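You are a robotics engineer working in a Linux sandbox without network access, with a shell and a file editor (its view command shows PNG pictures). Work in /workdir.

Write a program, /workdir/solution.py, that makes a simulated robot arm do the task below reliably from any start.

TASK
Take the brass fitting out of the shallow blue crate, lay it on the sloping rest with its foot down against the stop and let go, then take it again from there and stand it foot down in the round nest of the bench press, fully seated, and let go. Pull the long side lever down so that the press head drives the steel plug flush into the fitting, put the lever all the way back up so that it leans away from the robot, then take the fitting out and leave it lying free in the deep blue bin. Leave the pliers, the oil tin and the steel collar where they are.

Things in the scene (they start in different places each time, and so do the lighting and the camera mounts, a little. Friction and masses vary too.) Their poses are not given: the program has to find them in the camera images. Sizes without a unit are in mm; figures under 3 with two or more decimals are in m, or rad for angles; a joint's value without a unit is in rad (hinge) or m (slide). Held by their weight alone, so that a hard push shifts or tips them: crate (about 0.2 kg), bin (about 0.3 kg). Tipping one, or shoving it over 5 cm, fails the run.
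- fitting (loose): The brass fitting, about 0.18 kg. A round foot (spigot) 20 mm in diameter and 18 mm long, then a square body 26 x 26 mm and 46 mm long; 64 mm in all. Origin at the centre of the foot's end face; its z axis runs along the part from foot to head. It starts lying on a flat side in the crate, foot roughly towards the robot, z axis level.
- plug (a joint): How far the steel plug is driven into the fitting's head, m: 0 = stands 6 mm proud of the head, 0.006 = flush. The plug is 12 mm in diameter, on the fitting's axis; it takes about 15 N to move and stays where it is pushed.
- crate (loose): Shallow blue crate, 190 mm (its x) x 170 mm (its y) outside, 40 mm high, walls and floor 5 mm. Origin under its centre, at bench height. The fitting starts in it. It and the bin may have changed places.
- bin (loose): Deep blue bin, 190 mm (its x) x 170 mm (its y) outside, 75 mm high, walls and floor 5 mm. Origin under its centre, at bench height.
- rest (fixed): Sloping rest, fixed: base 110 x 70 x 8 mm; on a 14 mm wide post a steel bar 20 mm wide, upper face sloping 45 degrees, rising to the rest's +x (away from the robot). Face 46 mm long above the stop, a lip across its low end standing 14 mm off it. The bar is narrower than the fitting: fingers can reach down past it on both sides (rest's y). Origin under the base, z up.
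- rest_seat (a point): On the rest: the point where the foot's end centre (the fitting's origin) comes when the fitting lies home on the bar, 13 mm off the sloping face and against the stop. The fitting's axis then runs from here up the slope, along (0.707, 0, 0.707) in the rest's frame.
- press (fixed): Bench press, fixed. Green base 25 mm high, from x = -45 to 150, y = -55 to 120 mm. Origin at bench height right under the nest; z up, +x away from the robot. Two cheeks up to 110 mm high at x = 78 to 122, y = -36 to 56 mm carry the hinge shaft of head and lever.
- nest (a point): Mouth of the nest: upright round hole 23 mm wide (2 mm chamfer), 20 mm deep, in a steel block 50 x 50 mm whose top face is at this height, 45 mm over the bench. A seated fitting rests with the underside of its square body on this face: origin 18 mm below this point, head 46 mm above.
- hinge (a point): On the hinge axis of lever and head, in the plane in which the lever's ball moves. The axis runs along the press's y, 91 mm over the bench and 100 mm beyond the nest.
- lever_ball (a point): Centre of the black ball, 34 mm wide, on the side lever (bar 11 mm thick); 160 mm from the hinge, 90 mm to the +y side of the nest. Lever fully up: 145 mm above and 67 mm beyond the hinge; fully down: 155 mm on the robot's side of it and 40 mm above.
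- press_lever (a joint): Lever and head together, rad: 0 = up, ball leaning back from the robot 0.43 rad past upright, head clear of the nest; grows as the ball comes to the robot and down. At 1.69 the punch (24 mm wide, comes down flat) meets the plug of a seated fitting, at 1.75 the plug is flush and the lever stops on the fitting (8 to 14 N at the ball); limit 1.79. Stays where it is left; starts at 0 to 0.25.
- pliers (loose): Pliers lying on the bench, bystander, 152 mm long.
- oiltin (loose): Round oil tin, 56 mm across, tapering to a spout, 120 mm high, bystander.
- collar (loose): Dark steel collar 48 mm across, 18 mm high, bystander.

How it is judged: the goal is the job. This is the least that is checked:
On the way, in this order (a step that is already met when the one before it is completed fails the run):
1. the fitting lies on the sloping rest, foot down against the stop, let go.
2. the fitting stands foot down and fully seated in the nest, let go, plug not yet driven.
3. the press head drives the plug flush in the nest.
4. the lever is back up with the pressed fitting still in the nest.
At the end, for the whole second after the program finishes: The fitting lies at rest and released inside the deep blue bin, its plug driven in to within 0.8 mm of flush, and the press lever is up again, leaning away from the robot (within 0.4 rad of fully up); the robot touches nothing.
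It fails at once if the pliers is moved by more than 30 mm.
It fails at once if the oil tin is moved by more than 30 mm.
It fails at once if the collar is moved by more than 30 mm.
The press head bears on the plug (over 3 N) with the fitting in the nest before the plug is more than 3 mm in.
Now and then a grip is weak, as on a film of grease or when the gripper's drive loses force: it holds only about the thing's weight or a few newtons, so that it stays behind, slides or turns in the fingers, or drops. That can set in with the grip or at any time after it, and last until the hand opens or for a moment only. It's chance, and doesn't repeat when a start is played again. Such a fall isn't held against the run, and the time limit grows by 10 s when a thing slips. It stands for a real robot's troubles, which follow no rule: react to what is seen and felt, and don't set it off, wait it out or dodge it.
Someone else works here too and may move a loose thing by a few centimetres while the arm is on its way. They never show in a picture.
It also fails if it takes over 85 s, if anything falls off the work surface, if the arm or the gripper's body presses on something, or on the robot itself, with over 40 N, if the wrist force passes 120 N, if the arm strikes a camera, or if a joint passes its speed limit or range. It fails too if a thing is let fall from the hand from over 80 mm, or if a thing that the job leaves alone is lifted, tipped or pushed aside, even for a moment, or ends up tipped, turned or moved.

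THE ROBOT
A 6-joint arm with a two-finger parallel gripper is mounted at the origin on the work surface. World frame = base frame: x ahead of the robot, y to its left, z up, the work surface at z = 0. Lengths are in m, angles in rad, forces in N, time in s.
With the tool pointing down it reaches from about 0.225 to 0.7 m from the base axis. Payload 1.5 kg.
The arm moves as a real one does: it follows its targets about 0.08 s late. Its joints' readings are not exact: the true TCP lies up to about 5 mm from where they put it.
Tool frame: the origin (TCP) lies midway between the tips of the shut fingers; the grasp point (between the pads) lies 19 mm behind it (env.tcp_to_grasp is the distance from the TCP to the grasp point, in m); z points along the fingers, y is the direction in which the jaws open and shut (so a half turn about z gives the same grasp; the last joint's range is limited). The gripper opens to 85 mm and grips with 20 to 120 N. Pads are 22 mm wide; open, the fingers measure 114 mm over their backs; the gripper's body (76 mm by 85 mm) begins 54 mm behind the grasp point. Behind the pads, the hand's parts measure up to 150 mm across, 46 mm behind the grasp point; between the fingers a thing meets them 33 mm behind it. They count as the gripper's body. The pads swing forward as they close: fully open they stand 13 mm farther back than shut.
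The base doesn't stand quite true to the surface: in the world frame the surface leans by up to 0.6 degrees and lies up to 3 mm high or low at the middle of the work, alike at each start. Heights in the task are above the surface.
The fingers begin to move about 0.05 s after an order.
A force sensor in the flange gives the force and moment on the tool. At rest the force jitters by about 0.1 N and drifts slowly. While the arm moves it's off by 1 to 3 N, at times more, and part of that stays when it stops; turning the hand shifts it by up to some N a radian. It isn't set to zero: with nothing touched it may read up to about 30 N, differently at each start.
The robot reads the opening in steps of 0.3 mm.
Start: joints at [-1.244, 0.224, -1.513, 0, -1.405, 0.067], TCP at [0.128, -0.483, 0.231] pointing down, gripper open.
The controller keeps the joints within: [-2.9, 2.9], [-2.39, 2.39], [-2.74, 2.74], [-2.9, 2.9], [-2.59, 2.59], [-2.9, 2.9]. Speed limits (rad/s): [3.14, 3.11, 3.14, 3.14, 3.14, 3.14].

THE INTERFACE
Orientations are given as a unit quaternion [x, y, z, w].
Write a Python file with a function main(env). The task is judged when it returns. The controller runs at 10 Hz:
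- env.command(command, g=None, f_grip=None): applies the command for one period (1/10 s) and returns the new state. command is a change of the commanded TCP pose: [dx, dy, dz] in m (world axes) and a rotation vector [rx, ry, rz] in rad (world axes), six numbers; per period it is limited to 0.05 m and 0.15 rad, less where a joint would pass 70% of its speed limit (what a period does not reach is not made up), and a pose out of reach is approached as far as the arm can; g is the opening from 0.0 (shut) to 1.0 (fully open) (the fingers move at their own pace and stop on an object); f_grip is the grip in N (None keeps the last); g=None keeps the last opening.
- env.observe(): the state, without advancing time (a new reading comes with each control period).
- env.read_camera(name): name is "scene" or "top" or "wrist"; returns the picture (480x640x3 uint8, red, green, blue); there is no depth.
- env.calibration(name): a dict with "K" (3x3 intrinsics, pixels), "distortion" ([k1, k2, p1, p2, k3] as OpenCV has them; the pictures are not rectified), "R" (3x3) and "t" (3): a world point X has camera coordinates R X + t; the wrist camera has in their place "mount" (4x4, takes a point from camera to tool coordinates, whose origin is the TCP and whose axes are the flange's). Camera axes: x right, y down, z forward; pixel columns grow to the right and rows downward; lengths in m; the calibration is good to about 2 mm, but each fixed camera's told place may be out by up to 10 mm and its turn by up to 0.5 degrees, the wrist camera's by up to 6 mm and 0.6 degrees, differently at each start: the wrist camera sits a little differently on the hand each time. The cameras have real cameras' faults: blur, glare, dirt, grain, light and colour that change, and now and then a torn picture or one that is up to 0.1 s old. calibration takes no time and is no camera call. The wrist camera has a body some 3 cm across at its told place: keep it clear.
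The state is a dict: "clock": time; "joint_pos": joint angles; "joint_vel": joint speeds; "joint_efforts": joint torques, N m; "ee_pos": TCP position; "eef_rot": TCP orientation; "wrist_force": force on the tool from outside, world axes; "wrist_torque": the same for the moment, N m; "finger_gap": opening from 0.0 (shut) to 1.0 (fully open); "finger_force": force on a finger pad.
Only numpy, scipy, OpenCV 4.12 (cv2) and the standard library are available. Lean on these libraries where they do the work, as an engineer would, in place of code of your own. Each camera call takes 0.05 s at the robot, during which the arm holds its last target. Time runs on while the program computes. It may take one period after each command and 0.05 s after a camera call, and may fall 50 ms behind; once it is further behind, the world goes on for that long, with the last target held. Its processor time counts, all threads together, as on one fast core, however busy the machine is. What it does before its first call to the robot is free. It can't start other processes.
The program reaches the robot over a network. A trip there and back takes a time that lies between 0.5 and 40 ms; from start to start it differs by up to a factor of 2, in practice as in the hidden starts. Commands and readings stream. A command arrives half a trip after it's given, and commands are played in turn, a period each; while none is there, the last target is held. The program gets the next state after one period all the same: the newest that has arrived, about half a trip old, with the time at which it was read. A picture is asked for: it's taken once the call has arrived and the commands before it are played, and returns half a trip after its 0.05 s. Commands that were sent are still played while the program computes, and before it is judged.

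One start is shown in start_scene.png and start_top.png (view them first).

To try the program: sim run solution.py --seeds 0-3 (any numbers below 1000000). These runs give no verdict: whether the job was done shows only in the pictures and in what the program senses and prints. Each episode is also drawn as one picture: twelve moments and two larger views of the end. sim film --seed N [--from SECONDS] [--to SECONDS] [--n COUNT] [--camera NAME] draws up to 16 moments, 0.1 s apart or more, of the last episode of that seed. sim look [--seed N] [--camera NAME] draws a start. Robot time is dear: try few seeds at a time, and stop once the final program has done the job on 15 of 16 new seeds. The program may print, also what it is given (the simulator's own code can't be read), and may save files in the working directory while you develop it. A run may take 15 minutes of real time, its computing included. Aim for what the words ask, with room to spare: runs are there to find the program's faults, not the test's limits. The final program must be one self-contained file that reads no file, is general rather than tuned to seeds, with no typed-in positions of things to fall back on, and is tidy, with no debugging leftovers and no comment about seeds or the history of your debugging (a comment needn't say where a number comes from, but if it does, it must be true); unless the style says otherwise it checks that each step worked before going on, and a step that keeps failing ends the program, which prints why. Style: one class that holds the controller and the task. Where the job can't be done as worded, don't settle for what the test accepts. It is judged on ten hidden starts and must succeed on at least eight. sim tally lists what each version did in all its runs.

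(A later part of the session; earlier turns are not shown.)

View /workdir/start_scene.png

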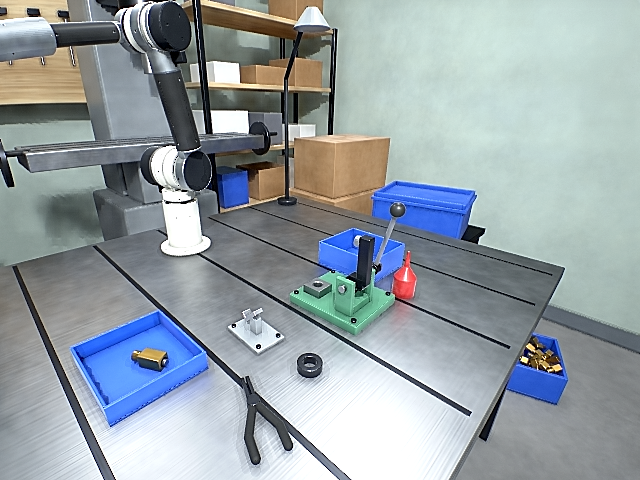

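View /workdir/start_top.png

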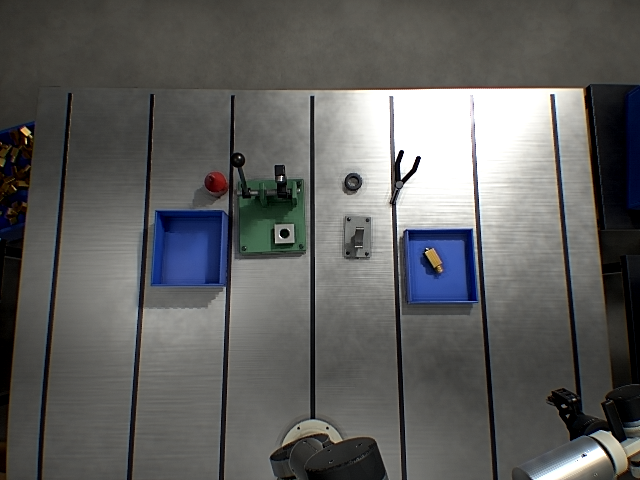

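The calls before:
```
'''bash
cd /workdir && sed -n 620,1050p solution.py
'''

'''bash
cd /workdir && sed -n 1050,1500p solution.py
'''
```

```text

    def look(self):
        """A wrist picture, taken once the arm is still."""
        for _ in range(8):
            if np.abs(self.state["joint_vel"]).max() < 0.025:
                break
            self.send()
        picture = self.env.read_camera("wrist")
        self.state = self.env.observe()
        return make_view(picture, self.calibration["wrist"], self.tool @ self.mount,
                         placed(self.tool, hand_solids(self.opening)).boxes)

    def spot(self, view, model, T, reach, yaws, height=3, behind=()):
        """Find a thing that stands on the bench near pose T. Returns its pose and the score."""
        occluders = view.occluders
        view.occluders = occluders + list(behind)
        found = locate(view, model, turned(level(T), yaws), reach, (8, 8, height, 0.3, 0.3, 4), keep=3)
        view.occluders = occluders
        return found

    def calibrate_mount(self, pictures):
        """Correct the wrist camera's mount from how it sees the open fingers."""
        told, sigma = np.array(self.calibration["wrist"]["mount"]), (5, 5, 5, 0.4, 0.4, 0.4)
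        views = [SimpleNamespace(**{**vars(view), "camera": told, "occluders": []}) for view in pictures]
        depths = [pose(told[:3, 2] * d * MM) for d in (-6, -3, 0, 3, 6)]
        starts = [search(view, HAND, depths, 30, normal=told[:3, 2])[0][1] for view in views]
        T, score = max((fit(views, HAND, start, sigma, prior=np.eye(4)) for start in starts), key=lambda r: r[1])
        if score > 0.4:
            for view in pictures:
                view.camera = view.camera @ inv(self.mount) @ inv(T) @ told
            self.mount = inv(T) @ told
        return score > 0.4

    def brass(self, view, point=None, radius=0.06):
        """Brass-coloured pixels clear of the hand; only those near the point if one is given."""
        if view.brass is None:
            view.brass = colour_mask(view, "brass") * (1 - silhouette(view, view.occluders))
        if point is None:
            return view.brass
        size = view.K[0, 0] * radius / np.linalg.norm(point - view.camera[:3, 3])
        centre = np.rint(project(view, point)[0]).astype(int)
        return view.brass * cv2.circle(np.zeros_like(view.brass), centre, int(size), 1, -1)

    def best_fitting(self, views, starts, sigma):
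        """Fit the fitting from each start, and rate the results by their edges and, less so because
        glare can wash it out, by the brass they cover. Returns the best pose and its rating."""
        best = (starts[0], 0.0)
        for start in starts:
            T, score = fit(views, self.model, start, sigma, (5, 3, 3))
            if score <= best[1]:
                continue
            around = covered = area = 1
            for view in views:
                mask = self.brass(view, apply(T, FITTING_MIDDLE))
                inside = silhouette(view, placed(T, FITTING_SOLID).boxes)
                around += cv2.countNonZero(mask)
                covered += cv2.countNonZero(cv2.dilate(inside, np.ones((7, 7))) * mask)
                area += cv2.countNonZero(inside)
            score *= min(1, len(visible_edges(views[0], self.model, T)[0]) / 50)
            score *= 0.7 + 0.3 * min(1, 1.1 * covered / around) * min(1, 16 * covered / area)
            if score > best[1]:
                best = (T, score)
        return best

    def fitting_at(self, view, poses, sigma=(3, 3, 3, 1, 1, 2), within=8 * MM, least=0.38):
        """Look for the fitting near one of the poses. Returns its pose as seen, or None."""
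        middle = apply(poses[0], FITTING_MIDDLE)
        reach = 4 + view.K[0, 0] * within / np.linalg.norm(middle - view.camera[:3, 3])
        starts = [T for _, T in search(view, self.model, poses, int(reach))[:4]] + poses[:1]
        T, score = self.best_fitting([view], starts, sigma)
        return T if score > least and np.linalg.norm(apply(T, FITTING_MIDDLE) - middle) < within else None

    def brass_patches(self, view, z):
        mask = cv2.morphologyEx(self.brass(view), cv2.MORPH_CLOSE, np.ones((15, 15)))
        return [b.centre for b in blobs(view, mask, z) if 80 < b.area < 4500]

    def support(self, point):
        """Height of what lies under a point."""
        height = self.press[2, 3]
        for frame, half in self.supports():
            if (np.abs(apply(inv(frame), point))[:2] < half[:2]).all():
                height = max(height, frame[2, 3] + half[2])
        return height

    def supports(self):
        return (placed(self.press, PRESS).boxes[:2] + placed(self.rest, REST).boxes[:1]
                + placed(self.crate, CRATE).boxes[-1:] + placed(self.bin, BIN).boxes[-1:])

    def loose_fitting(self, views, place):
        """The fitting's pose, in any attitude, from two views of the brass seen at `place` in the
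        first. The attitudes it is likely to have get a small head start. Returns pose and rating."""
        first, second = views
        pixel, eye = project(first, place), first.camera[:3, 3]

        def on_sight_line(z, yaw, elevation, roll=0):
            middle = at_height(first, pixel, z)[0]
            return fitting_pose(middle, yaw * DEG, elevation * DEG) @ turn(EZ, roll * DEG) @ pose(-FITTING_MIDDLE)

        def at_best_depth(T):
            ray = apply(T, FITTING_MIDDLE) - eye
            ray /= np.linalg.norm(ray)
            return search(second, self.model, [shifted(T, ray * d * MM) for d in range(-24, 25, 8)], 2)[0][1]

        def brass_under(z):
            return self.brass(second, at_height(first, pixel, z)[0], 0.02).sum()

        floor = self.support(at_height(first, pixel, self.support(place) + 0.02)[0])
        lying = search(first, self.model, [on_sight_line(floor + 0.013, yaw, 0) for yaw in range(0, 360, 10)], 30)
        homes = [self.rest @ SEAT] + turned(self.press @ NEST, range(0, 90, 15))
        homes = [T for T in homes if np.linalg.norm(project(first, apply(T, FITTING_MIDDLE)) - pixel) < 50]
        likely = lying[:4] + (search(first, self.model, homes, 12)[:2] if homes else [])
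        T, score = self.best_fitting(views, [T for _, T in likely], (3, 3, 3, 3, 1.5, 2))
        if score > 0.62:
            return T, score
        heights = np.arange(0.012, 0.09, 0.006)
        weights = np.array([brass_under(z) for z in heights], float) + 1
        z = np.average(heights, weights=(weights / weights.max()) ** 12)
        attitudes = [*product((-90, -65, -45, 45, 65, 90), (0,)), *product((-25, 0, 25), (-30, 0, 30))]
        poses = [on_sight_line(z, yaw, *attitude) for yaw in range(0, 360, 18) for attitude in attitudes]
        starts = [at_best_depth(P) for _, P in search(first, self.model, poses, 24)[:12]]
        other, rating = self.best_fitting(views, starts + [T], (8, 8, 8, 12, 12, 12))
        other, rating = self.best_fitting(views, [other], (8, 8, 8, 12, 12, 12))
        return (other, rating) if rating > score + 0.04 else (T, score)

    def check_grip(self, view, anywhere=True):
        """Measure the fitting's pose between the pads: where it was or, if need be, `anywhere`
        it may have slid or turned to. False if it is not seen there."""
        tool, expected = self.tool, self.tool @ self.held
        starts = [expected, search(view, self.model, [expected], (4, 16), normal=tool[:3, 2])[0][1]]
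        T, score = self.best_fitting([view], starts, (3, 0.6, 3, 0.3, 0.3, 0.3))
        if anywhere and (score < 0.5 or self.head_shift(view, inv(tool) @ T, self.held) > 4):
            poses = [tool @ inv(grasp_on(self.lean() / DEG + angle, 42, depth))
                     for angle in range(-16, 113, 8) for depth in (-8, 2, 12, 22)]
            starts = [T] + [P for _, P in search(view, self.model, poses, (4, 70), normal=tool[:3, 2])[:10]]
            other, rating = self.best_fitting([view], starts, (6, 0.6, 6, 0.3, 10, 0.3))
            if rating > score + 0.06:
                T, score = other, rating
        if score > 0.25:
            self.held = inv(tool) @ T
            self.held[1, 3] = 0
        return score > 0.25

    def head_shift(self, view, a, b):
        """Pixels, along the pads, between the fitting's head at two poses in the hand."""
        return np.ptp(project(view, [apply(self.tool @ T, FITTING_HEAD) for T in (a, b)])[:, 1])

    def see_ball(self, view, angles):
        """Find the lever's ball and from it the lever's angle. Returns the ball's centre or None."""
        centres = [apply(self.press @ lever_frame(a), EZ * LEVER_LENGTH) + self.hinge_error for a in angles]
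        sight = view.camera[:3, 3] - np.mean(centres, axis=0)
        distance = np.linalg.norm(sight)
        facing = rotvec_of(Rotation.align_vectors(sight, EZ)[0].as_matrix())
        outline = rim((0, 0, 0), BALL_RADIUS / MM / np.sqrt(1 - (BALL_RADIUS / distance) ** 2), 48)
        T, score = locate(view, outline, [pose(c, facing) for c in centres], 16, (5, 5, 3, 0.1, 0.1, 0.1),
                          normal=sight / distance)
        if score < 0.5:
            return None
        self.lever = self.lever_angle(T[:3, 3])
        return T[:3, 3]

    def lever_angle(self, ball):
        x, _, z = apply(inv(self.press), ball) - HINGE
        return LEVER_LEAN - np.arctan2(x, z)

    # ------------------------------------------------------------ moving

    def send(self, T=None):
        """One period, towards the pose T or holding the last one."""
        step = np.zeros(6) if T is None else difference(self.target, T)
        step /= max(1, np.linalg.norm(step[:3]) / 0.049, np.linalg.norm(step[3:]) / 0.148)
        self.target = moved(self.target, step)
        self.state = self.env.command(step, self.gap / FULL_GAP, GRIP_FORCE)

    def obstacles(self):
        things = [(self.press, PRESS), (self.press, lever_solids(self.lever)), (self.rest, REST),
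                  (self.crate, CRATE), (self.bin, BIN), (self.tin, TIN), (self.press, BENCH)]
        return [b for T, model in things if T is not None for b in placed(T, model).boxes]

    def room(self, poses, gap, boxes):
        """Least clearance of the hand, and of what it holds, at any of the poses."""
        moving = hand_body(gap, self.mount).boxes
        if self.held is not None:
            moving += placed(self.held, FITTING_SOLID).boxes
        return clearance(poses, moving, boxes)

    def trajectory(self, waypoints, speed):
        """Smooth poses, one a period, through the waypoints; None if the arm cannot follow."""
        knots = [coordinates(T) for T in [self.target, *waypoints]]
        path, times, q = [knots[0]], [0.0], self.state["joint_pos"]
        for a, b in zip(knots, knots[1:]):
            duration = max(np.linalg.norm((b - a)[:3]) / speed, np.linalg.norm((b - a)[3:]) / TURN_SPEED, 1e-3)
            n = int(np.ceil(duration / 0.15))
            for c in np.linspace(a, b, n + 1)[1:]:
                q, before = inverse(from_coordinates(c), q), q
                if q is None:
                    return None
                path.append(c)
                times.append(times[-1] + max(duration / n, np.abs(q - before).max() / JOINT_SPEED))
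        fine = np.arange(-0.2, times[-1] + 0.3, PERIOD / 5)
        samples = np.array([np.interp(fine, times, column) for column in np.transpose(path)]).T
        samples = uniform_filter1d(uniform_filter1d(samples, 15, 0, mode="nearest"), 7, 0, mode="nearest")
        return [from_coordinates(c) for c in samples[7::5]][:-1] + [waypoints[-1]]

    def follow(self, poses):
        """Play the poses; stop early, with False, if a carried fitting leaves the fingers."""
        if poses is None:
            raise RuntimeError("the arm cannot reach where it has to go")
        for T in poses:
            self.send(T)
            if self.dropped:
                return False
        return True

    def move(self, *waypoints, speed=0.2):
        return self.follow(self.trajectory(waypoints, speed))

    def travel(self, goal, leave=None):
        """Go to the goal by the shortest route that clears everything, first through `leave`."""
        start, first = (self.target, []) if leave is None else (leave, [leave])
        boxes, gap = self.obstacles(), max(self.gap, self.opening)

        def margins(poses):
            """Room for the hand, and for a fitting that swings down between the pads."""
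            if self.held is None:
                return np.array([self.room(poses, gap, boxes), FAR])
            grips = [pose(backed(T, self.env.tcp_to_grasp)[:3, 3]) for T in poses]
            return np.array([self.room(poses, gap, boxes), clearance(grips, HANGING.boxes, boxes)])

        needed = np.minimum(15 * MM, margins([start, goal]) - 2 * MM)
        routes = [[]]
        for up, back in product((0, 0.03, 0.07, 0.12, 0.2), (0, 0.05, 0.1, 0.16)):
            a, b = (shifted(T, EZ * up - EX * back) for T in (start, goal))
            routes += [[from_coordinates((coordinates(a) + coordinates(b)) / 2)], [a], [b], [a, b]]
        routes = [np.array([coordinates(T) for T in (start, *route, goal)]) for route in routes]
        routes.sort(key=lambda knots: np.linalg.norm(np.diff(knots[:, :3], axis=0), axis=1).sum())
        for knots in routes:
            rough = [from_coordinates(a + (b - a) * u) for a, b in zip(knots, knots[1:]) for u in (0.3, 0.65, 1)]
            if (margins(rough) < needed).any():
                continue
            poses = self.trajectory(first + [from_coordinates(c) for c in knots[1:]],
                                    FREE_SPEED if self.held is None else CARRY_SPEED)
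            if poses is not None and (margins(poses[5 * len(first):] + [goal]) >= needed - 3 * MM).all():
                return self.follow(poses)
        raise RuntimeError("no clear route for the arm")

    def zero_force(self):
        self.force_zero = np.array(self.state["wrist_force"])

    def reach(self, goal, speed=0.08, limit=9):
        """Go straight to the goal and take out the arm's lag. False if something is in the way."""
        self.zero_force()
        poses = self.trajectory([goal], speed)
        if poses is None:
            return False
        for T in poses + [None] * 6:
            if T is None:
                error = difference(self.tool, goal)[:3]
                if np.linalg.norm(error) < 0.8 * MM:
                    break
                still = np.abs(self.state["joint_vel"]).max() < 0.04
                T = shifted(self.target, error * 0.5 * still)
            self.send(T)
            if np.linalg.norm(self.force) > limit:
                self.send(self.tool)
                return False
        return True

    def feel(self, aim, direction, stages, limit):
        """Creep along the line through `aim`, giving way to sideways forces, until the force against
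        the motion reaches the limit. `stages` lists (up to where, mm past `aim`; speed, mm/s).
        Returns how many mm past `aim` it stopped."""
        aim = aim.copy()
        for _ in range(80):
            lag = aim - self.tool[:3, 3]
            past, against = -lag @ direction / MM, -self.force @ direction
            speed = next((v for end, v in stages if past < end), None)
            if against > limit or speed is None or self.dropped:
                break
            give = self.beyond(self.force + against * direction, 2.5) * 0.05 * MM
            aim += give
            steer = give if give.any() else 0.15 * (lag + past * MM * direction)
            self.send(shifted(self.target, direction * speed * MM * PERIOD + steer))
        self.send(shifted(self.target, direction * (difference(self.target, self.tool)[:3] @ direction)))
        return past

    @staticmethod
    def beyond(force, deadband):
        return force * max(0, 1 - deadband / (np.linalg.norm(force) + 1e-9))

    def set_gap(self, gap):
        """Move the fingers and wait until they are there or have stopped."""
        self.gap = gap
        for i in range(15):
            before = self.opening
            self.send()
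            if abs(self.opening - gap) < 3 or (i > 1 and abs(self.opening - before) < 0.4):
                break

    def let_go(self, gap=WORK_GAP):
        if self.held is not None:
            self.fitting = self.tool @ self.held
        self.held = None
        self.set_gap(gap)

    # ------------------------------------------------------------ grasping

    def plan_grasp(self, options):
        """Choose among (cost, lean, along, depth) options, the fitting's four faces and ways to
        squeeze in beside a wall. Returns the tool pose, the opening and the fitting's pose in the
        tool frame, or None if the hand has no room."""
        boxes, ranked = self.obstacles(), []
        for (cost, *option), quarter in product(options, range(4)):
            grasp = grasp_on(*option)
            T = self.fitting @ turn(EZ, quarter * np.pi / 2) @ grasp
            if T[2, 2] > -np.cos(40 * DEG):
                continue
            c = coordinates(T)
            twist = c[3] - heading(c)
            excess = twist - np.clip(twist, -2.75, 2.75)
            T = moved(T, np.r_[0, 0, 0, -EZ * excess])
            cost += abs(twist) + 10 * abs(excess) + 10 * abs(c[5])
            if np.linalg.norm(difference(self.target, backed(T, 0.055)) * [1, 1, 1, 0.2, 0.2, 0.2]) < 0.01:
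                cost -= 6
            for extra, gap, aside in ((0, WORK_GAP, 0), (2, 38, 0), (5, 38, 3.5), (5, 38, -3.5)):
                ranked.append((cost + extra, T @ pose(EY * aside * MM), gap, inv(grasp), T))
        least, best = np.inf, None
        for cost, T, gap, held, centred in sorted(ranked, key=lambda r: r[0]):
            if cost >= least:
                break
            room = min(self.room([T, backed(T, 0.027), backed(T, 0.055)], gap, boxes), self.room([centred], 26, boxes))
            cost += 4 * max(0, 3 - room / MM)
            if room > 0 and cost < least and all(joints_for(P) is not None for P in (T, backed(T, 0.055))):
                least, best = cost, (T, gap, held)
        return best

    def grip(self, width):
        """Close the fingers. True if they hold something about `width` mm wide, and firmly."""
        self.set_gap(0)
        return -4.5 < self.opening - width < 3 and self.firm

    def close_on(self, grasp, held):
        """Reach from above the fitting to the grasp and grip. False if that did not work."""
        above, gap = self.target, self.gap
        if self.reach(grasp) and self.grip(26):
            self.held = held
            if self.check_grip(self.look(), anywhere=False) and self.firm:
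                return True
            self.held = None
        self.set_gap(gap)
        self.move(above)
        return False

    def still_held(self):
        """Look at the grip. Returns the view unless the fingers have shut on nothing."""
        for _ in range(2):
            view = self.look()
            if self.dropped:
                self.fitting, self.held = self.tool @ self.held, None
                return None
            if self.check_grip(view):
                break
        return view

    def spot_past_fitting(self, view, model, T, reach, yaws, height):
        """Find a thing while the fitting is held; keep the pose T if the picture is no good."""
        found, score = self.spot(view, model, T, reach, yaws, height, placed(self.tool @ self.held, FITTING_SOLID).boxes)
        return found if score > 0.45 else T

    # ------------------------------------------------------------ the steps

    def survey(self):
        """Find everything from above, then the rest and the press more exactly from the wrist."""
        first, top = self.look(), self.look_from_top()
        green, blue = blobs(top, colour_mask(top, "green"), 0.025), blobs(top, colour_mask(top, "blue"), 0.05)[:2]
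        if not green or len(blue) < 2:
            return self.retry("the press or a box is not to be seen", self.survey)
        flat, middle = (10, 10, 1, 0.1, 0.1, 4), np.array([52.5, 32.5, 25]) * MM
        self.press, _ = locate(top, PRESS, turned(pose(green[0].centre - middle), range(-24, 25, 4), middle),
                               32, flat, shrink=1)
        brass = colour_mask(top, "brass")
        insides = [brass * silhouette(top, placed(pose(b.centre), box((-65, 65), (-65, 65), (-30, -29))).boxes)
                   for b in blue]
        crate = int(np.argmax([inside.sum() for inside in insides]))
        self.crate, self.bin = (
            locate(top, model, turned(pose(b.centre * [1, 1, 0]), range(-32, 33, 4)), 20, flat, shrink=1)[0]
            for b, model in ((blue[crate], CRATE), (blue[1 - crate], BIN)))
        seen = blobs(top, insides[crate], 0.025)
        if not seen:
            return self.retry("no fitting in either box", self.survey)
        lying = fitting_pose(seen[0].centre - [FITTING_MIDDLE[2], 0, 0.007], 0, 0)
        self.fitting = search(top, FITTING, turned(lying, range(-60, 61, 6), FITTING_MIDDLE), 5, 1)[0][1]
        red = blobs(top, colour_mask(top, "red"), 0.04)
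        self.tin = pose(red[0].centre * [1, 1, 0]) if red else None

        free = 1 - cv2.dilate(silhouette(top, self.obstacles()[:-1]), np.ones((25, 25)))
        poses = turned(pose(self.press[:3, 3] * EX), range(-24, 25, 4))
        likely = bolt_map(top, poses) * free
        for _ in range(3):
            self.rest = search(top, REST, poses, (170, 80), 1, allowed=likely)[0][1]
            between = 0.6 * self.rest[:3, 3] + 0.4 * self.press[:3, 3]
            self.travel(tool_pose(between * [1, 1, 0] + [-0.03, 0, 0.18], 0, 15 * DEG))
            view = self.look()
            if not self.calibrate_mount([first, view]):
                return self.retry("the wrist camera does not see the fingers", self.survey)
            press, press_score = self.spot(view, PRESS, self.press, 50, range(-8, 9, 2))
            error = press[:3, 3] - self.press[:3, 3]
            rest, rest_score = self.spot(view, REST, shifted(self.rest, error), 30, range(-9, 10, 3), height=1.5)
            if min(press_score, rest_score) > 0.4:
                self.press, self.rest = press, rest
                self.crate, self.bin, self.fitting = (shifted(T, error) for T in (self.crate, self.bin, self.fitting))
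                self.tin = None if self.tin is None else shifted(self.tin, error)
                return self.pick_up
            cv2.circle(likely, np.rint(project(top, self.rest[:3, 3])[0]).astype(int), 12, 0, -1)
        raise RuntimeError("the wrist camera finds no rest or no press")

    def pick_up(self):
        """Take the loose fitting from the crate, or from wherever it has fallen."""
        leans = {14: 0, 22: 1, 8: 2, 32: 3, 45: 4, 63: 5}
        leans.update({lean: 6 if self.pressed else 20 for lean in (0, -20, -63, -90, 90, 120, 150, 166, 180)})
        options = [(cost + extra, lean, along, depth) for lean, cost in leans.items()
                   for extra, along, depth in ((0, 42, 6), (3, 50, 6), (4, 32, 6), (5, 46, 0), (7, 56, 3))]
        above = None
        for _ in range(4):
            plan = self.plan_grasp(options)
            if plan is None:
                return self.retry("no room for the fingers", self.drag_clear)
            grasp, self.gap, held = plan
            if above is not None:
                change = difference(above, backed(grasp, 0.055))
                if np.linalg.norm(change[:3]) < 15 * MM and np.linalg.norm(change[3:]) < 12 * DEG:
                    break
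```

```text
                    break
            above = backed(grasp, 0.055)
            self.travel(above)
            view = self.look()
            poses = turned(self.fitting, sorted(range(-42, 43, 6), key=abs), FITTING_MIDDLE)
            T = self.fitting_at(view, poses, (3, 3, 3, 2, 1.5, 2), within=0.06)
            if T is None:
                return self.retry("the fitting is not where it was", self.find_fitting)
            self.fitting = T
            self.see_boxes(view)
        else:
            return self.retry("the fitting keeps shifting", self.find_fitting)
        if np.linalg.norm(change[:2]) > 2 * MM or np.linalg.norm(change[3:]) > 3 * DEG:
            self.move(backed(grasp, 0.05))
        if not self.close_on(grasp, held):
            self.missed_picks += 1
            return self.retry("no grip on the fitting", self.pick_up if self.missed_picks % 3 else self.drag_clear)
        return self.put_in_bin if self.pressed else self.lay_on_rest

    def see_boxes(self, view):
        """Bring the pose of a box that the fitting lies in or near up to date."""
        for name, model in (("crate", CRATE), ("bin", BIN)):
            T = getattr(self, name)
            if np.linalg.norm(apply(self.fitting, FITTING_MIDDLE) - T[:3, 3]) < 0.18:
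                T, score = self.spot(view, model, T, 100, range(-12, 13, 4), height=1)
                if score > 0.55:
                    setattr(self, name, T)

    def drag_clear(self):
        """Put the shut fingertips on a fitting that lies against a wall and draw it away."""
        boxes, top = self.obstacles(), apply(self.fitting, FITTING_MIDDLE) + EZ * 13 * MM
        lifted = shifted(self.fitting, EZ * 4 * MM)
        ways = [np.array([np.cos(a), np.sin(a), 0]) for a in np.arange(12) * 30 * DEG]
        way = max(ways, key=lambda w: sum(clearance([shifted(lifted, w * d + EZ * 0.01)], FITTING_SOLID.boxes,
                                                    [b for b in boxes if b[0][2, 3] + b[1][2] > top[2] - 0.012])
                                          for d in (0.008, 0.02)))
        poses = [tool_pose(top + way * 2 * MM, heading(way * s), -s * tilt * DEG) for tilt in (5, 15, 25) for s in (1, -1)]
        poses = [T for T in poses if self.room([T, backed(T, 0.025), backed(T, 0.05)], 0, boxes) > 0
                 and joints_for(T) is not None and abs(coordinates(T)[3] - heading(top)) < 2.2]
        if not poses:
            raise RuntimeError("the fitting lies where the hand cannot get at it")
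        self.gap = 0
        self.travel(backed(poses[0], 0.04))
        if self.reach(shifted(poses[0], EZ * 6 * MM)):
            self.zero_force()
            self.feel(poses[0][:3, 3], -EZ, [(4, 7)], 3)
            for _ in range(14):
                self.send(shifted(self.target, way * 2 * MM + EZ * np.clip(self.force[2] - 6, -10, 25) * 0.03 * MM))
            self.fitting = shifted(self.fitting, way * 0.025)
        self.move(backed(self.target, 0.04))
        return self.pick_up

    def over_rest(self):
        """The fitting's pose at the seat, as near as the hand's tilt allows; None if too far off."""
        tilt = 45 * DEG - self.lean()
        excess = tilt - np.clip(tilt, -28 * DEG, 32 * DEG)
        return self.rest @ SEAT @ turn(EY, excess) if -18 * DEG < excess < 12 * DEG else None

    def lean(self):
        """By how much the held fitting's axis rises when the hand is upright."""
        return np.arctan2(-self.held[2, 2], self.held[0, 2])

    def lay_on_rest(self):
        lift = shifted(self.target, EZ * 0.06)
        for _ in range(3):
            T = self.over_rest()
            if T is None:
                return self.retry("it is held at the wrong angle for the rest", self.put_down)
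            self.travel(shifted(T @ inv(self.held), self.rest[:3, :3] @ [-0.035, 0, 0.04]), lift)
            lean, view, lift = self.lean(), self.still_held(), None
            if view is None:
                return self.retry("lost the fitting", self.find_fitting)
            if abs(self.lean() - lean) < 10 * DEG and self.over_rest() is not None:
                break
        else:
            return self.retry("it keeps turning in the fingers", self.put_down)
        self.rest = self.spot_past_fitting(view, REST, self.rest, 12, (0,), 1.5)
        T, seat = self.over_rest(), self.rest @ SEAT
        into_bar, down_bar = seat[:3, 0], -seat[:3, 2]
        sag = max(apply(inv(seat) @ T, [(0.013, 0, 0.018), (0.013, 0, 0.046)])[:, 0]) - 0.013
        on_bar = shifted(T @ inv(self.held), -into_bar * sag - down_bar * 6 * MM)
        if self.reach(shifted(on_bar, -into_bar * 5 * MM)):
            self.zero_force()
            self.feel(on_bar[:3, 3], into_bar, [(5, 7)], 2.5)
            self.feel(self.tool[:3, 3] - into_bar * 0.7 * MM, down_bar, [(11, 8)], 5)
        self.let_go()
        if self.lies_home():
            return self.take_from_rest
        return self.retry("the fitting does not lie home on the rest", self.find_fitting)

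    def lies_home(self):
        """Look from above: does the fitting lie on the bar with its foot at the stop?"""
        seat = self.rest @ SEAT
        self.travel(shifted(seat @ grasp_on(14, 42, 6), EZ * 0.04), shifted(self.target, EZ * 0.03))
        for _ in range(2):
            view = self.look()
            T = self.fitting_at(view, [seat], (0.7, 3, 4, 2, 1, 2))
            if T is None:
                continue
            rest, score = self.spot(view, REST, self.rest, 8, (0,), 1, placed(T, FITTING_SOLID).boxes)
            error = apply(inv(rest if score > 0.45 else self.rest), T[:3, 3]) - SEAT[:3, 3]
            if abs(error[0]) < 2.5 * MM and abs(error[1]) < 5 * MM:
                self.fitting, self.rested = T, True
                return True
        return False

    def take_from_rest(self):
        grasp = grasp_on(63, 49, 17)
        self.gap = WORK_GAP
        self.travel(backed(self.fitting @ grasp, 0.045))
        T = self.fitting_at(self.look(), [self.fitting], (3, 3, 2, 1, 0.5, 2))
        if T is None:
            return self.retry("the fitting is not on the rest", self.find_fitting)
        seat = self.rest @ SEAT
        aligned = shifted(seat, apply(T, FITTING_HEAD) - apply(seat, FITTING_HEAD))
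        if not self.close_on(aligned @ grasp, inv(grasp)):
            return self.retry("no grip on the fitting", self.take_from_rest)
        return self.stand_in_nest if self.rested else self.lay_on_rest

    def stand_in_nest(self):
        """Seen from its head end the fitting's tilt cannot be measured, only trusted from the rest:
        if it has moved in the fingers since, it goes back there."""
        as_gripped = self.held
        self.travel(shifted(self.press @ NEST @ inv(self.held), self.press[:3, :3] @ [-0.035, 0, 0.048]),
                    shifted(self.target, EZ * 0.03))
        for dx, dy in ((0, 0), (3, 0), (-3, 0), (0, 3), (0, -3)):
            view = self.still_held()
            if view is None:
                return self.retry("lost the fitting", self.find_fitting)
            turned_by = np.linalg.norm(difference(as_gripped, self.held)[3:])
            if self.head_shift(view, as_gripped, self.held) > 3 or turned_by > 4 * DEG:
                return self.retry("the fitting has moved in the fingers", self.lay_on_rest)
            if dx == dy == 0:
                self.press = self.spot_past_fitting(view, PRESS, self.press, 14, (0,), 3)
            nest, up = self.press @ NEST, self.press[:3, 2]
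            seated = nest @ pose((dx * MM, dy * MM, 0)) @ inv(self.held)
            self.reach(shifted(seated, up * 0.04), speed=0.15)
            self.zero_force()
            if self.feel(seated[:3, 3], -up, [(-26, 28), (-13, 12), (-7, 20), (5, 8)], 7) > -8:
                break
            self.move(shifted(self.target, up * 0.02))
        else:
            return self.retry("the foot does not go into the nest", self.lay_on_rest)
        self.let_go()
        self.move(backed(self.target, 0.035))
        for _ in range(2):
            if self.fitting_at(self.look(), turned(nest, (0, -10, 10)), least=0.48) is not None:
                self.fitting = nest
                return self.pull_lever
        return self.retry("the fitting does not stand in the nest", self.find_fitting)

    def at_ball(self, centre):
        """Tool pose with the ball between the pads, which then act as its pivot."""
        return backed(tool_pose(centre, heading(self.press[:3, 0]), 20 * DEG), -BALL_DEPTH)

    @property
    def pivot(self):
        return backed(self.tool, BALL_DEPTH)[:3, 3]

    def ball_at(self, angle):
        fade = np.clip(1 - angle / LEVER_FLUSH, 0, 1)
        return apply(self.press @ lever_frame(angle), EZ * LEVER_LENGTH) + fade * self.hinge_error

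    def grip_ball(self):
        self.gap = BALL_GAP
        for _ in range(2):
            expected = self.lever
            self.travel(backed(self.at_ball(self.ball_at(expected)), 0.065))
            centre = self.see_ball(self.look(), expected + np.arange(-0.2, 0.21, 0.04))
            if centre is None:
                self.find_lever()
            elif abs(self.lever - expected) < 0.16:
                break
        else:
            return False
        if self.lever < 0.5:
            self.hinge_error = centre - apply(self.press @ lever_frame(self.lever), EZ * LEVER_LENGTH)
        if abs(self.lever - expected) > 0.04:
            self.move(backed(self.at_ball(centre), 0.045))
        if self.reach(self.at_ball(centre), speed=0.12) and self.grip(34):
            self.ball_give = (centre - self.ball_at(self.lever)) @ (self.press @ lever_frame(self.lever))[:3, :3]
            return True
        self.release_ball()
        return False

    def release_ball(self):
        self.ball_give = None
        self.set_gap(BALL_GAP)
        self.move(backed(self.target, 0.045))

    def ball_is_gripped(self):
        return self.opening > 28 and self.firm

    def swing(self, end, top_rate, limit):
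        """Swing the gripped ball on its arc towards an angle, at up to `top_rate` rad a period, giving
        way to forces across the arc. True if a force of `limit` against the motion stops it."""
        sense, rate = np.sign(end - self.lever), 0.0
        while sense * (end - self.lever) > 0 and self.ball_is_gripped():
            force = self.force @ (self.press @ lever_frame(self.lever))[:3, :3]
            if sense * force[0] > limit:
                return True
            self.ball_give += self.beyond(force * [0, 1, 1], 4) * 0.035 * MM
            rate = min(rate + 0.01, top_rate, 0.008 + 0.3 * abs(end - self.lever))
            self.lever += sense * rate
            give = (self.press @ lever_frame(self.lever))[:3, :3] @ self.ball_give
            self.send(self.at_ball(self.ball_at(self.lever) + give))
        return False

    def ball_stays_put(self):
        """Does the ball still sit in the middle of the pads?"""
        view, angle = self.look(), self.lever
        centre = self.see_ball(view, angle + np.array([-0.1, -0.05, 0]))
        self.lever = angle
        return self.ball_is_gripped() and (centre is None or np.linalg.norm(centre - self.pivot) < 8 * MM)

    def pull_lever(self):
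        if not self.grip_ball():
            return self.retry("no grip on the ball", self.pull_lever)
        near = LEVER_FLUSH - 0.12
        blocked = self.lever < near and self.swing(near, 0.075, 40)
        if not blocked and self.ball_stays_put():
            blocked = self.swing(LEVER_FLUSH + 0.11, 0.007, PRESS_FORCE)
        if blocked:
            self.pressed = self.lever_angle(self.pivot) > LEVER_FLUSH - 0.04
            return self.raise_lever if self.pressed else self.retry("the lever stops too early", self.raise_lever)
        self.release_ball()
        self.find_lever()
        return self.retry("the ball slipped", self.pull_lever)

    def raise_lever(self):
        if self.ball_give is None and not self.grip_ball():
            return self.retry("no grip on the ball", self.raise_lever)
        if self.lever < 0.06 or not self.swing(0.06, 0.075, 40):
            self.swing(-0.07, 0.009, 13)
        self.release_ball()
        self.find_lever()
        if self.lever > 0.07:
            return self.retry("the lever is not all the way up", self.raise_lever)
        return self.take_from_nest if self.pressed else self.find_fitting

    def find_lever(self):
        """Look for the ball from where the hand is, then from above the whole of its arc."""
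        for _ in range(3):
            view = self.look()
            for middle in sorted(np.arange(0.05, 1.8, 0.28), key=lambda a: abs(a - self.lever)):
                if self.see_ball(view, middle + np.arange(-0.15, 0.16, 0.05)) is not None:
                    return
            overview = backed(self.at_ball(self.ball_at(0.8)), 0.13)
            self.move(shifted(self.target, EZ * max(0, overview[2, 3] - self.target[2, 3])), overview, speed=FREE_SPEED)
        raise RuntimeError("the lever's ball is not to be seen")

    def take_from_nest(self):
        options = [(0, 60, 50, 17), (1, 66, 50, 17), (2, 75, 50, 17)]
        self.gap = WORK_GAP
        self.travel(backed(self.press @ NEST @ grasp_on(*options[0][1:]), 0.045))
        T = self.fitting_at(self.look(), turned(self.press @ NEST, range(0, 90, 10)), (3, 3, 1, 0.3, 0.3, 6), least=0.48)
        if T is None:
            return self.retry("the fitting is not in the nest", self.find_fitting)
        self.fitting = T
        plan = self.plan_grasp(options)
        if plan is None:
            raise RuntimeError("no room to take the fitting out of the nest")
        grasp, self.gap, held = plan
        if np.linalg.norm(difference(self.tool, grasp)[3:]) > 5 * DEG:
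            self.move(backed(grasp, 0.04))
        if not self.close_on(grasp, held):
            return self.retry("no grip on the fitting", self.take_from_nest)
        self.move(shifted(self.target, self.press[:3, 2] * 0.026), speed=0.04)
        return self.put_in_bin

    def lowered(self, floor):
        """Tool pose that brings the fitting down to the pose `floor`, as near to level as it can
        while the wrist camera stays higher than the oil tin."""
        tilt = min(np.arange(-12, 26) * DEG, key=lambda t: abs(np.sin(self.lean() + t)))
        goal = level(floor) @ tool_pose((0, 0, 0), 0, tilt)
        points = corners(placed(goal @ self.held, FITTING_SOLID).boxes) + [goal[:3, 3] - EZ * 6 * MM]
        return shifted(goal, EZ * (floor[2, 3] - np.vstack(points)[:, 2].min()))

    def set_down(self, goal):
        if self.reach(shifted(goal, EZ * 7 * MM), speed=0.12):
            self.zero_force()
            self.feel(goal[:3, 3], -EZ, [(3, 10)], 2.5)
        self.let_go(44)
        self.move(shifted(self.target, EZ * 0.09))

    def put_down(self):
        """Lay the fitting on the free bench in front of the rest, to take it again properly."""
        goal = self.lowered(self.rest @ pose(-EX * 0.14, EZ * (1.6 if abs(self.lean()) > 130 * DEG else 0)))
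        self.travel(shifted(goal, EZ * 0.06), shifted(self.target, EZ * 0.03))
        if self.still_held() is not None:
            self.set_down(self.lowered(pose(goal[:3, 3] * [1, 1, 0] + EZ * self.rest[2, 3]) @ turn(EZ, heading(goal[:3, 0]))))
        return self.find_fitting

    def put_in_bin(self):
        self.travel(level(self.bin) @ tool_pose((-0.03, 0, 0.18), 0, 0), shifted(self.target, EZ * 0.04))
        for _ in range(4):
            view = self.still_held()
            if view is None:
                return self.retry("lost the fitting", self.find_fitting)
            self.bin = self.spot_past_fitting(view, BIN, self.bin, 120, range(-15, 16, 3), 2)
            goal = self.lowered(self.bin @ pose(EZ * 5 * MM))
            change = difference(self.tool, shifted(goal, EZ * 0.095))
            if np.linalg.norm(change[:2]) < 8 * MM and np.linalg.norm(change[3:]) < 8 * DEG:
                break
            self.travel(shifted(goal, EZ * 0.095))
        self.set_down(goal)
        lying = fitting_pose(apply(self.bin, EZ * 0.018), heading(self.bin[:3, 0]), 0) @ pose(-FITTING_MIDDLE)
        T = self.fitting_at(self.look(), turned(lying, range(0, 360, 10), FITTING_MIDDLE), within=0.06, least=0.55)
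        return None if T is not None else self.find_fitting

    def lies_in_bin(self, T):
        x, y, z = apply(inv(self.bin), apply(T, FITTING_MIDDLE))
        return abs(x) < 0.09 and abs(y) < 0.08 and z < 0.036

    def find_fitting(self):
        """Find the fitting wherever it is and go on from there."""
        self.move(shifted(self.target, EZ * 0.03))
        self.gap = WORK_GAP
        T = self.search_bench()
        seat, nest = self.rest @ SEAT, self.press @ NEST
        head = apply(T, FITTING_HEAD)
        if self.pressed and self.lies_in_bin(T):
            return None
        if self.rested and np.linalg.norm(head - apply(nest, FITTING_HEAD)) < 9 * MM and T[2, 2] > 0.95:
            return self.take_from_nest if self.pressed else self.pull_lever
        if not self.pressed and np.linalg.norm(head - apply(seat, FITTING_HEAD)) < 10 * MM and T[:3, 2] @ seat[:3, 2] > 0.95:
            if not self.lies_home():
                self.fitting = shifted(seat, head - apply(seat, FITTING_HEAD))
            return self.take_from_rest
        return self.pick_up

    def search_bench(self):
        """Look down on where the fitting was lost; failing that, ask the top camera."""
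        places = [apply(self.fitting, FITTING_MIDDLE)]
        for _ in range(6):
            if not places:
                self.travel(tool_pose((0.15, -0.45, 0.25), -70 * DEG, 0))
                places = self.brass_patches(self.look_from_top(), 0.03)[:3]
                if not places:
                    break
            self.travel(self.viewpoint(places.pop(0), 0.03))
            wide = self.look()
            for place in self.brass_patches(wide, 0.03)[:2]:
                self.travel(self.viewpoint(place, -0.04 * np.sign(wide.camera[1, 3] - place[1])))
                T, score = self.loose_fitting([wide, self.look()], place)
                if score > 0.4:
                    self.fitting = T
                    self.see_boxes(wide)
                    return T
                if score > 0.15:
                    places.append(place)
        raise RuntimeError("the fitting is nowhere to be seen")

    def viewpoint(self, place, side):
        """A pose with room for the hand from which the wrist camera looks down on the place."""
        for height, back in product((0.14, 0.2, 0.26), (0.025, 0.06)):
            T = tool_pose((place[0] - back, place[1] + 0.02 + side, height), 0, 18 * DEG)
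            if self.room([T], self.gap, self.obstacles()) > 15 * MM and joints_for(T) is not None:
                return T
        raise RuntimeError("the fitting is out of reach")


def main(env):
    PressJob(env).run()
```

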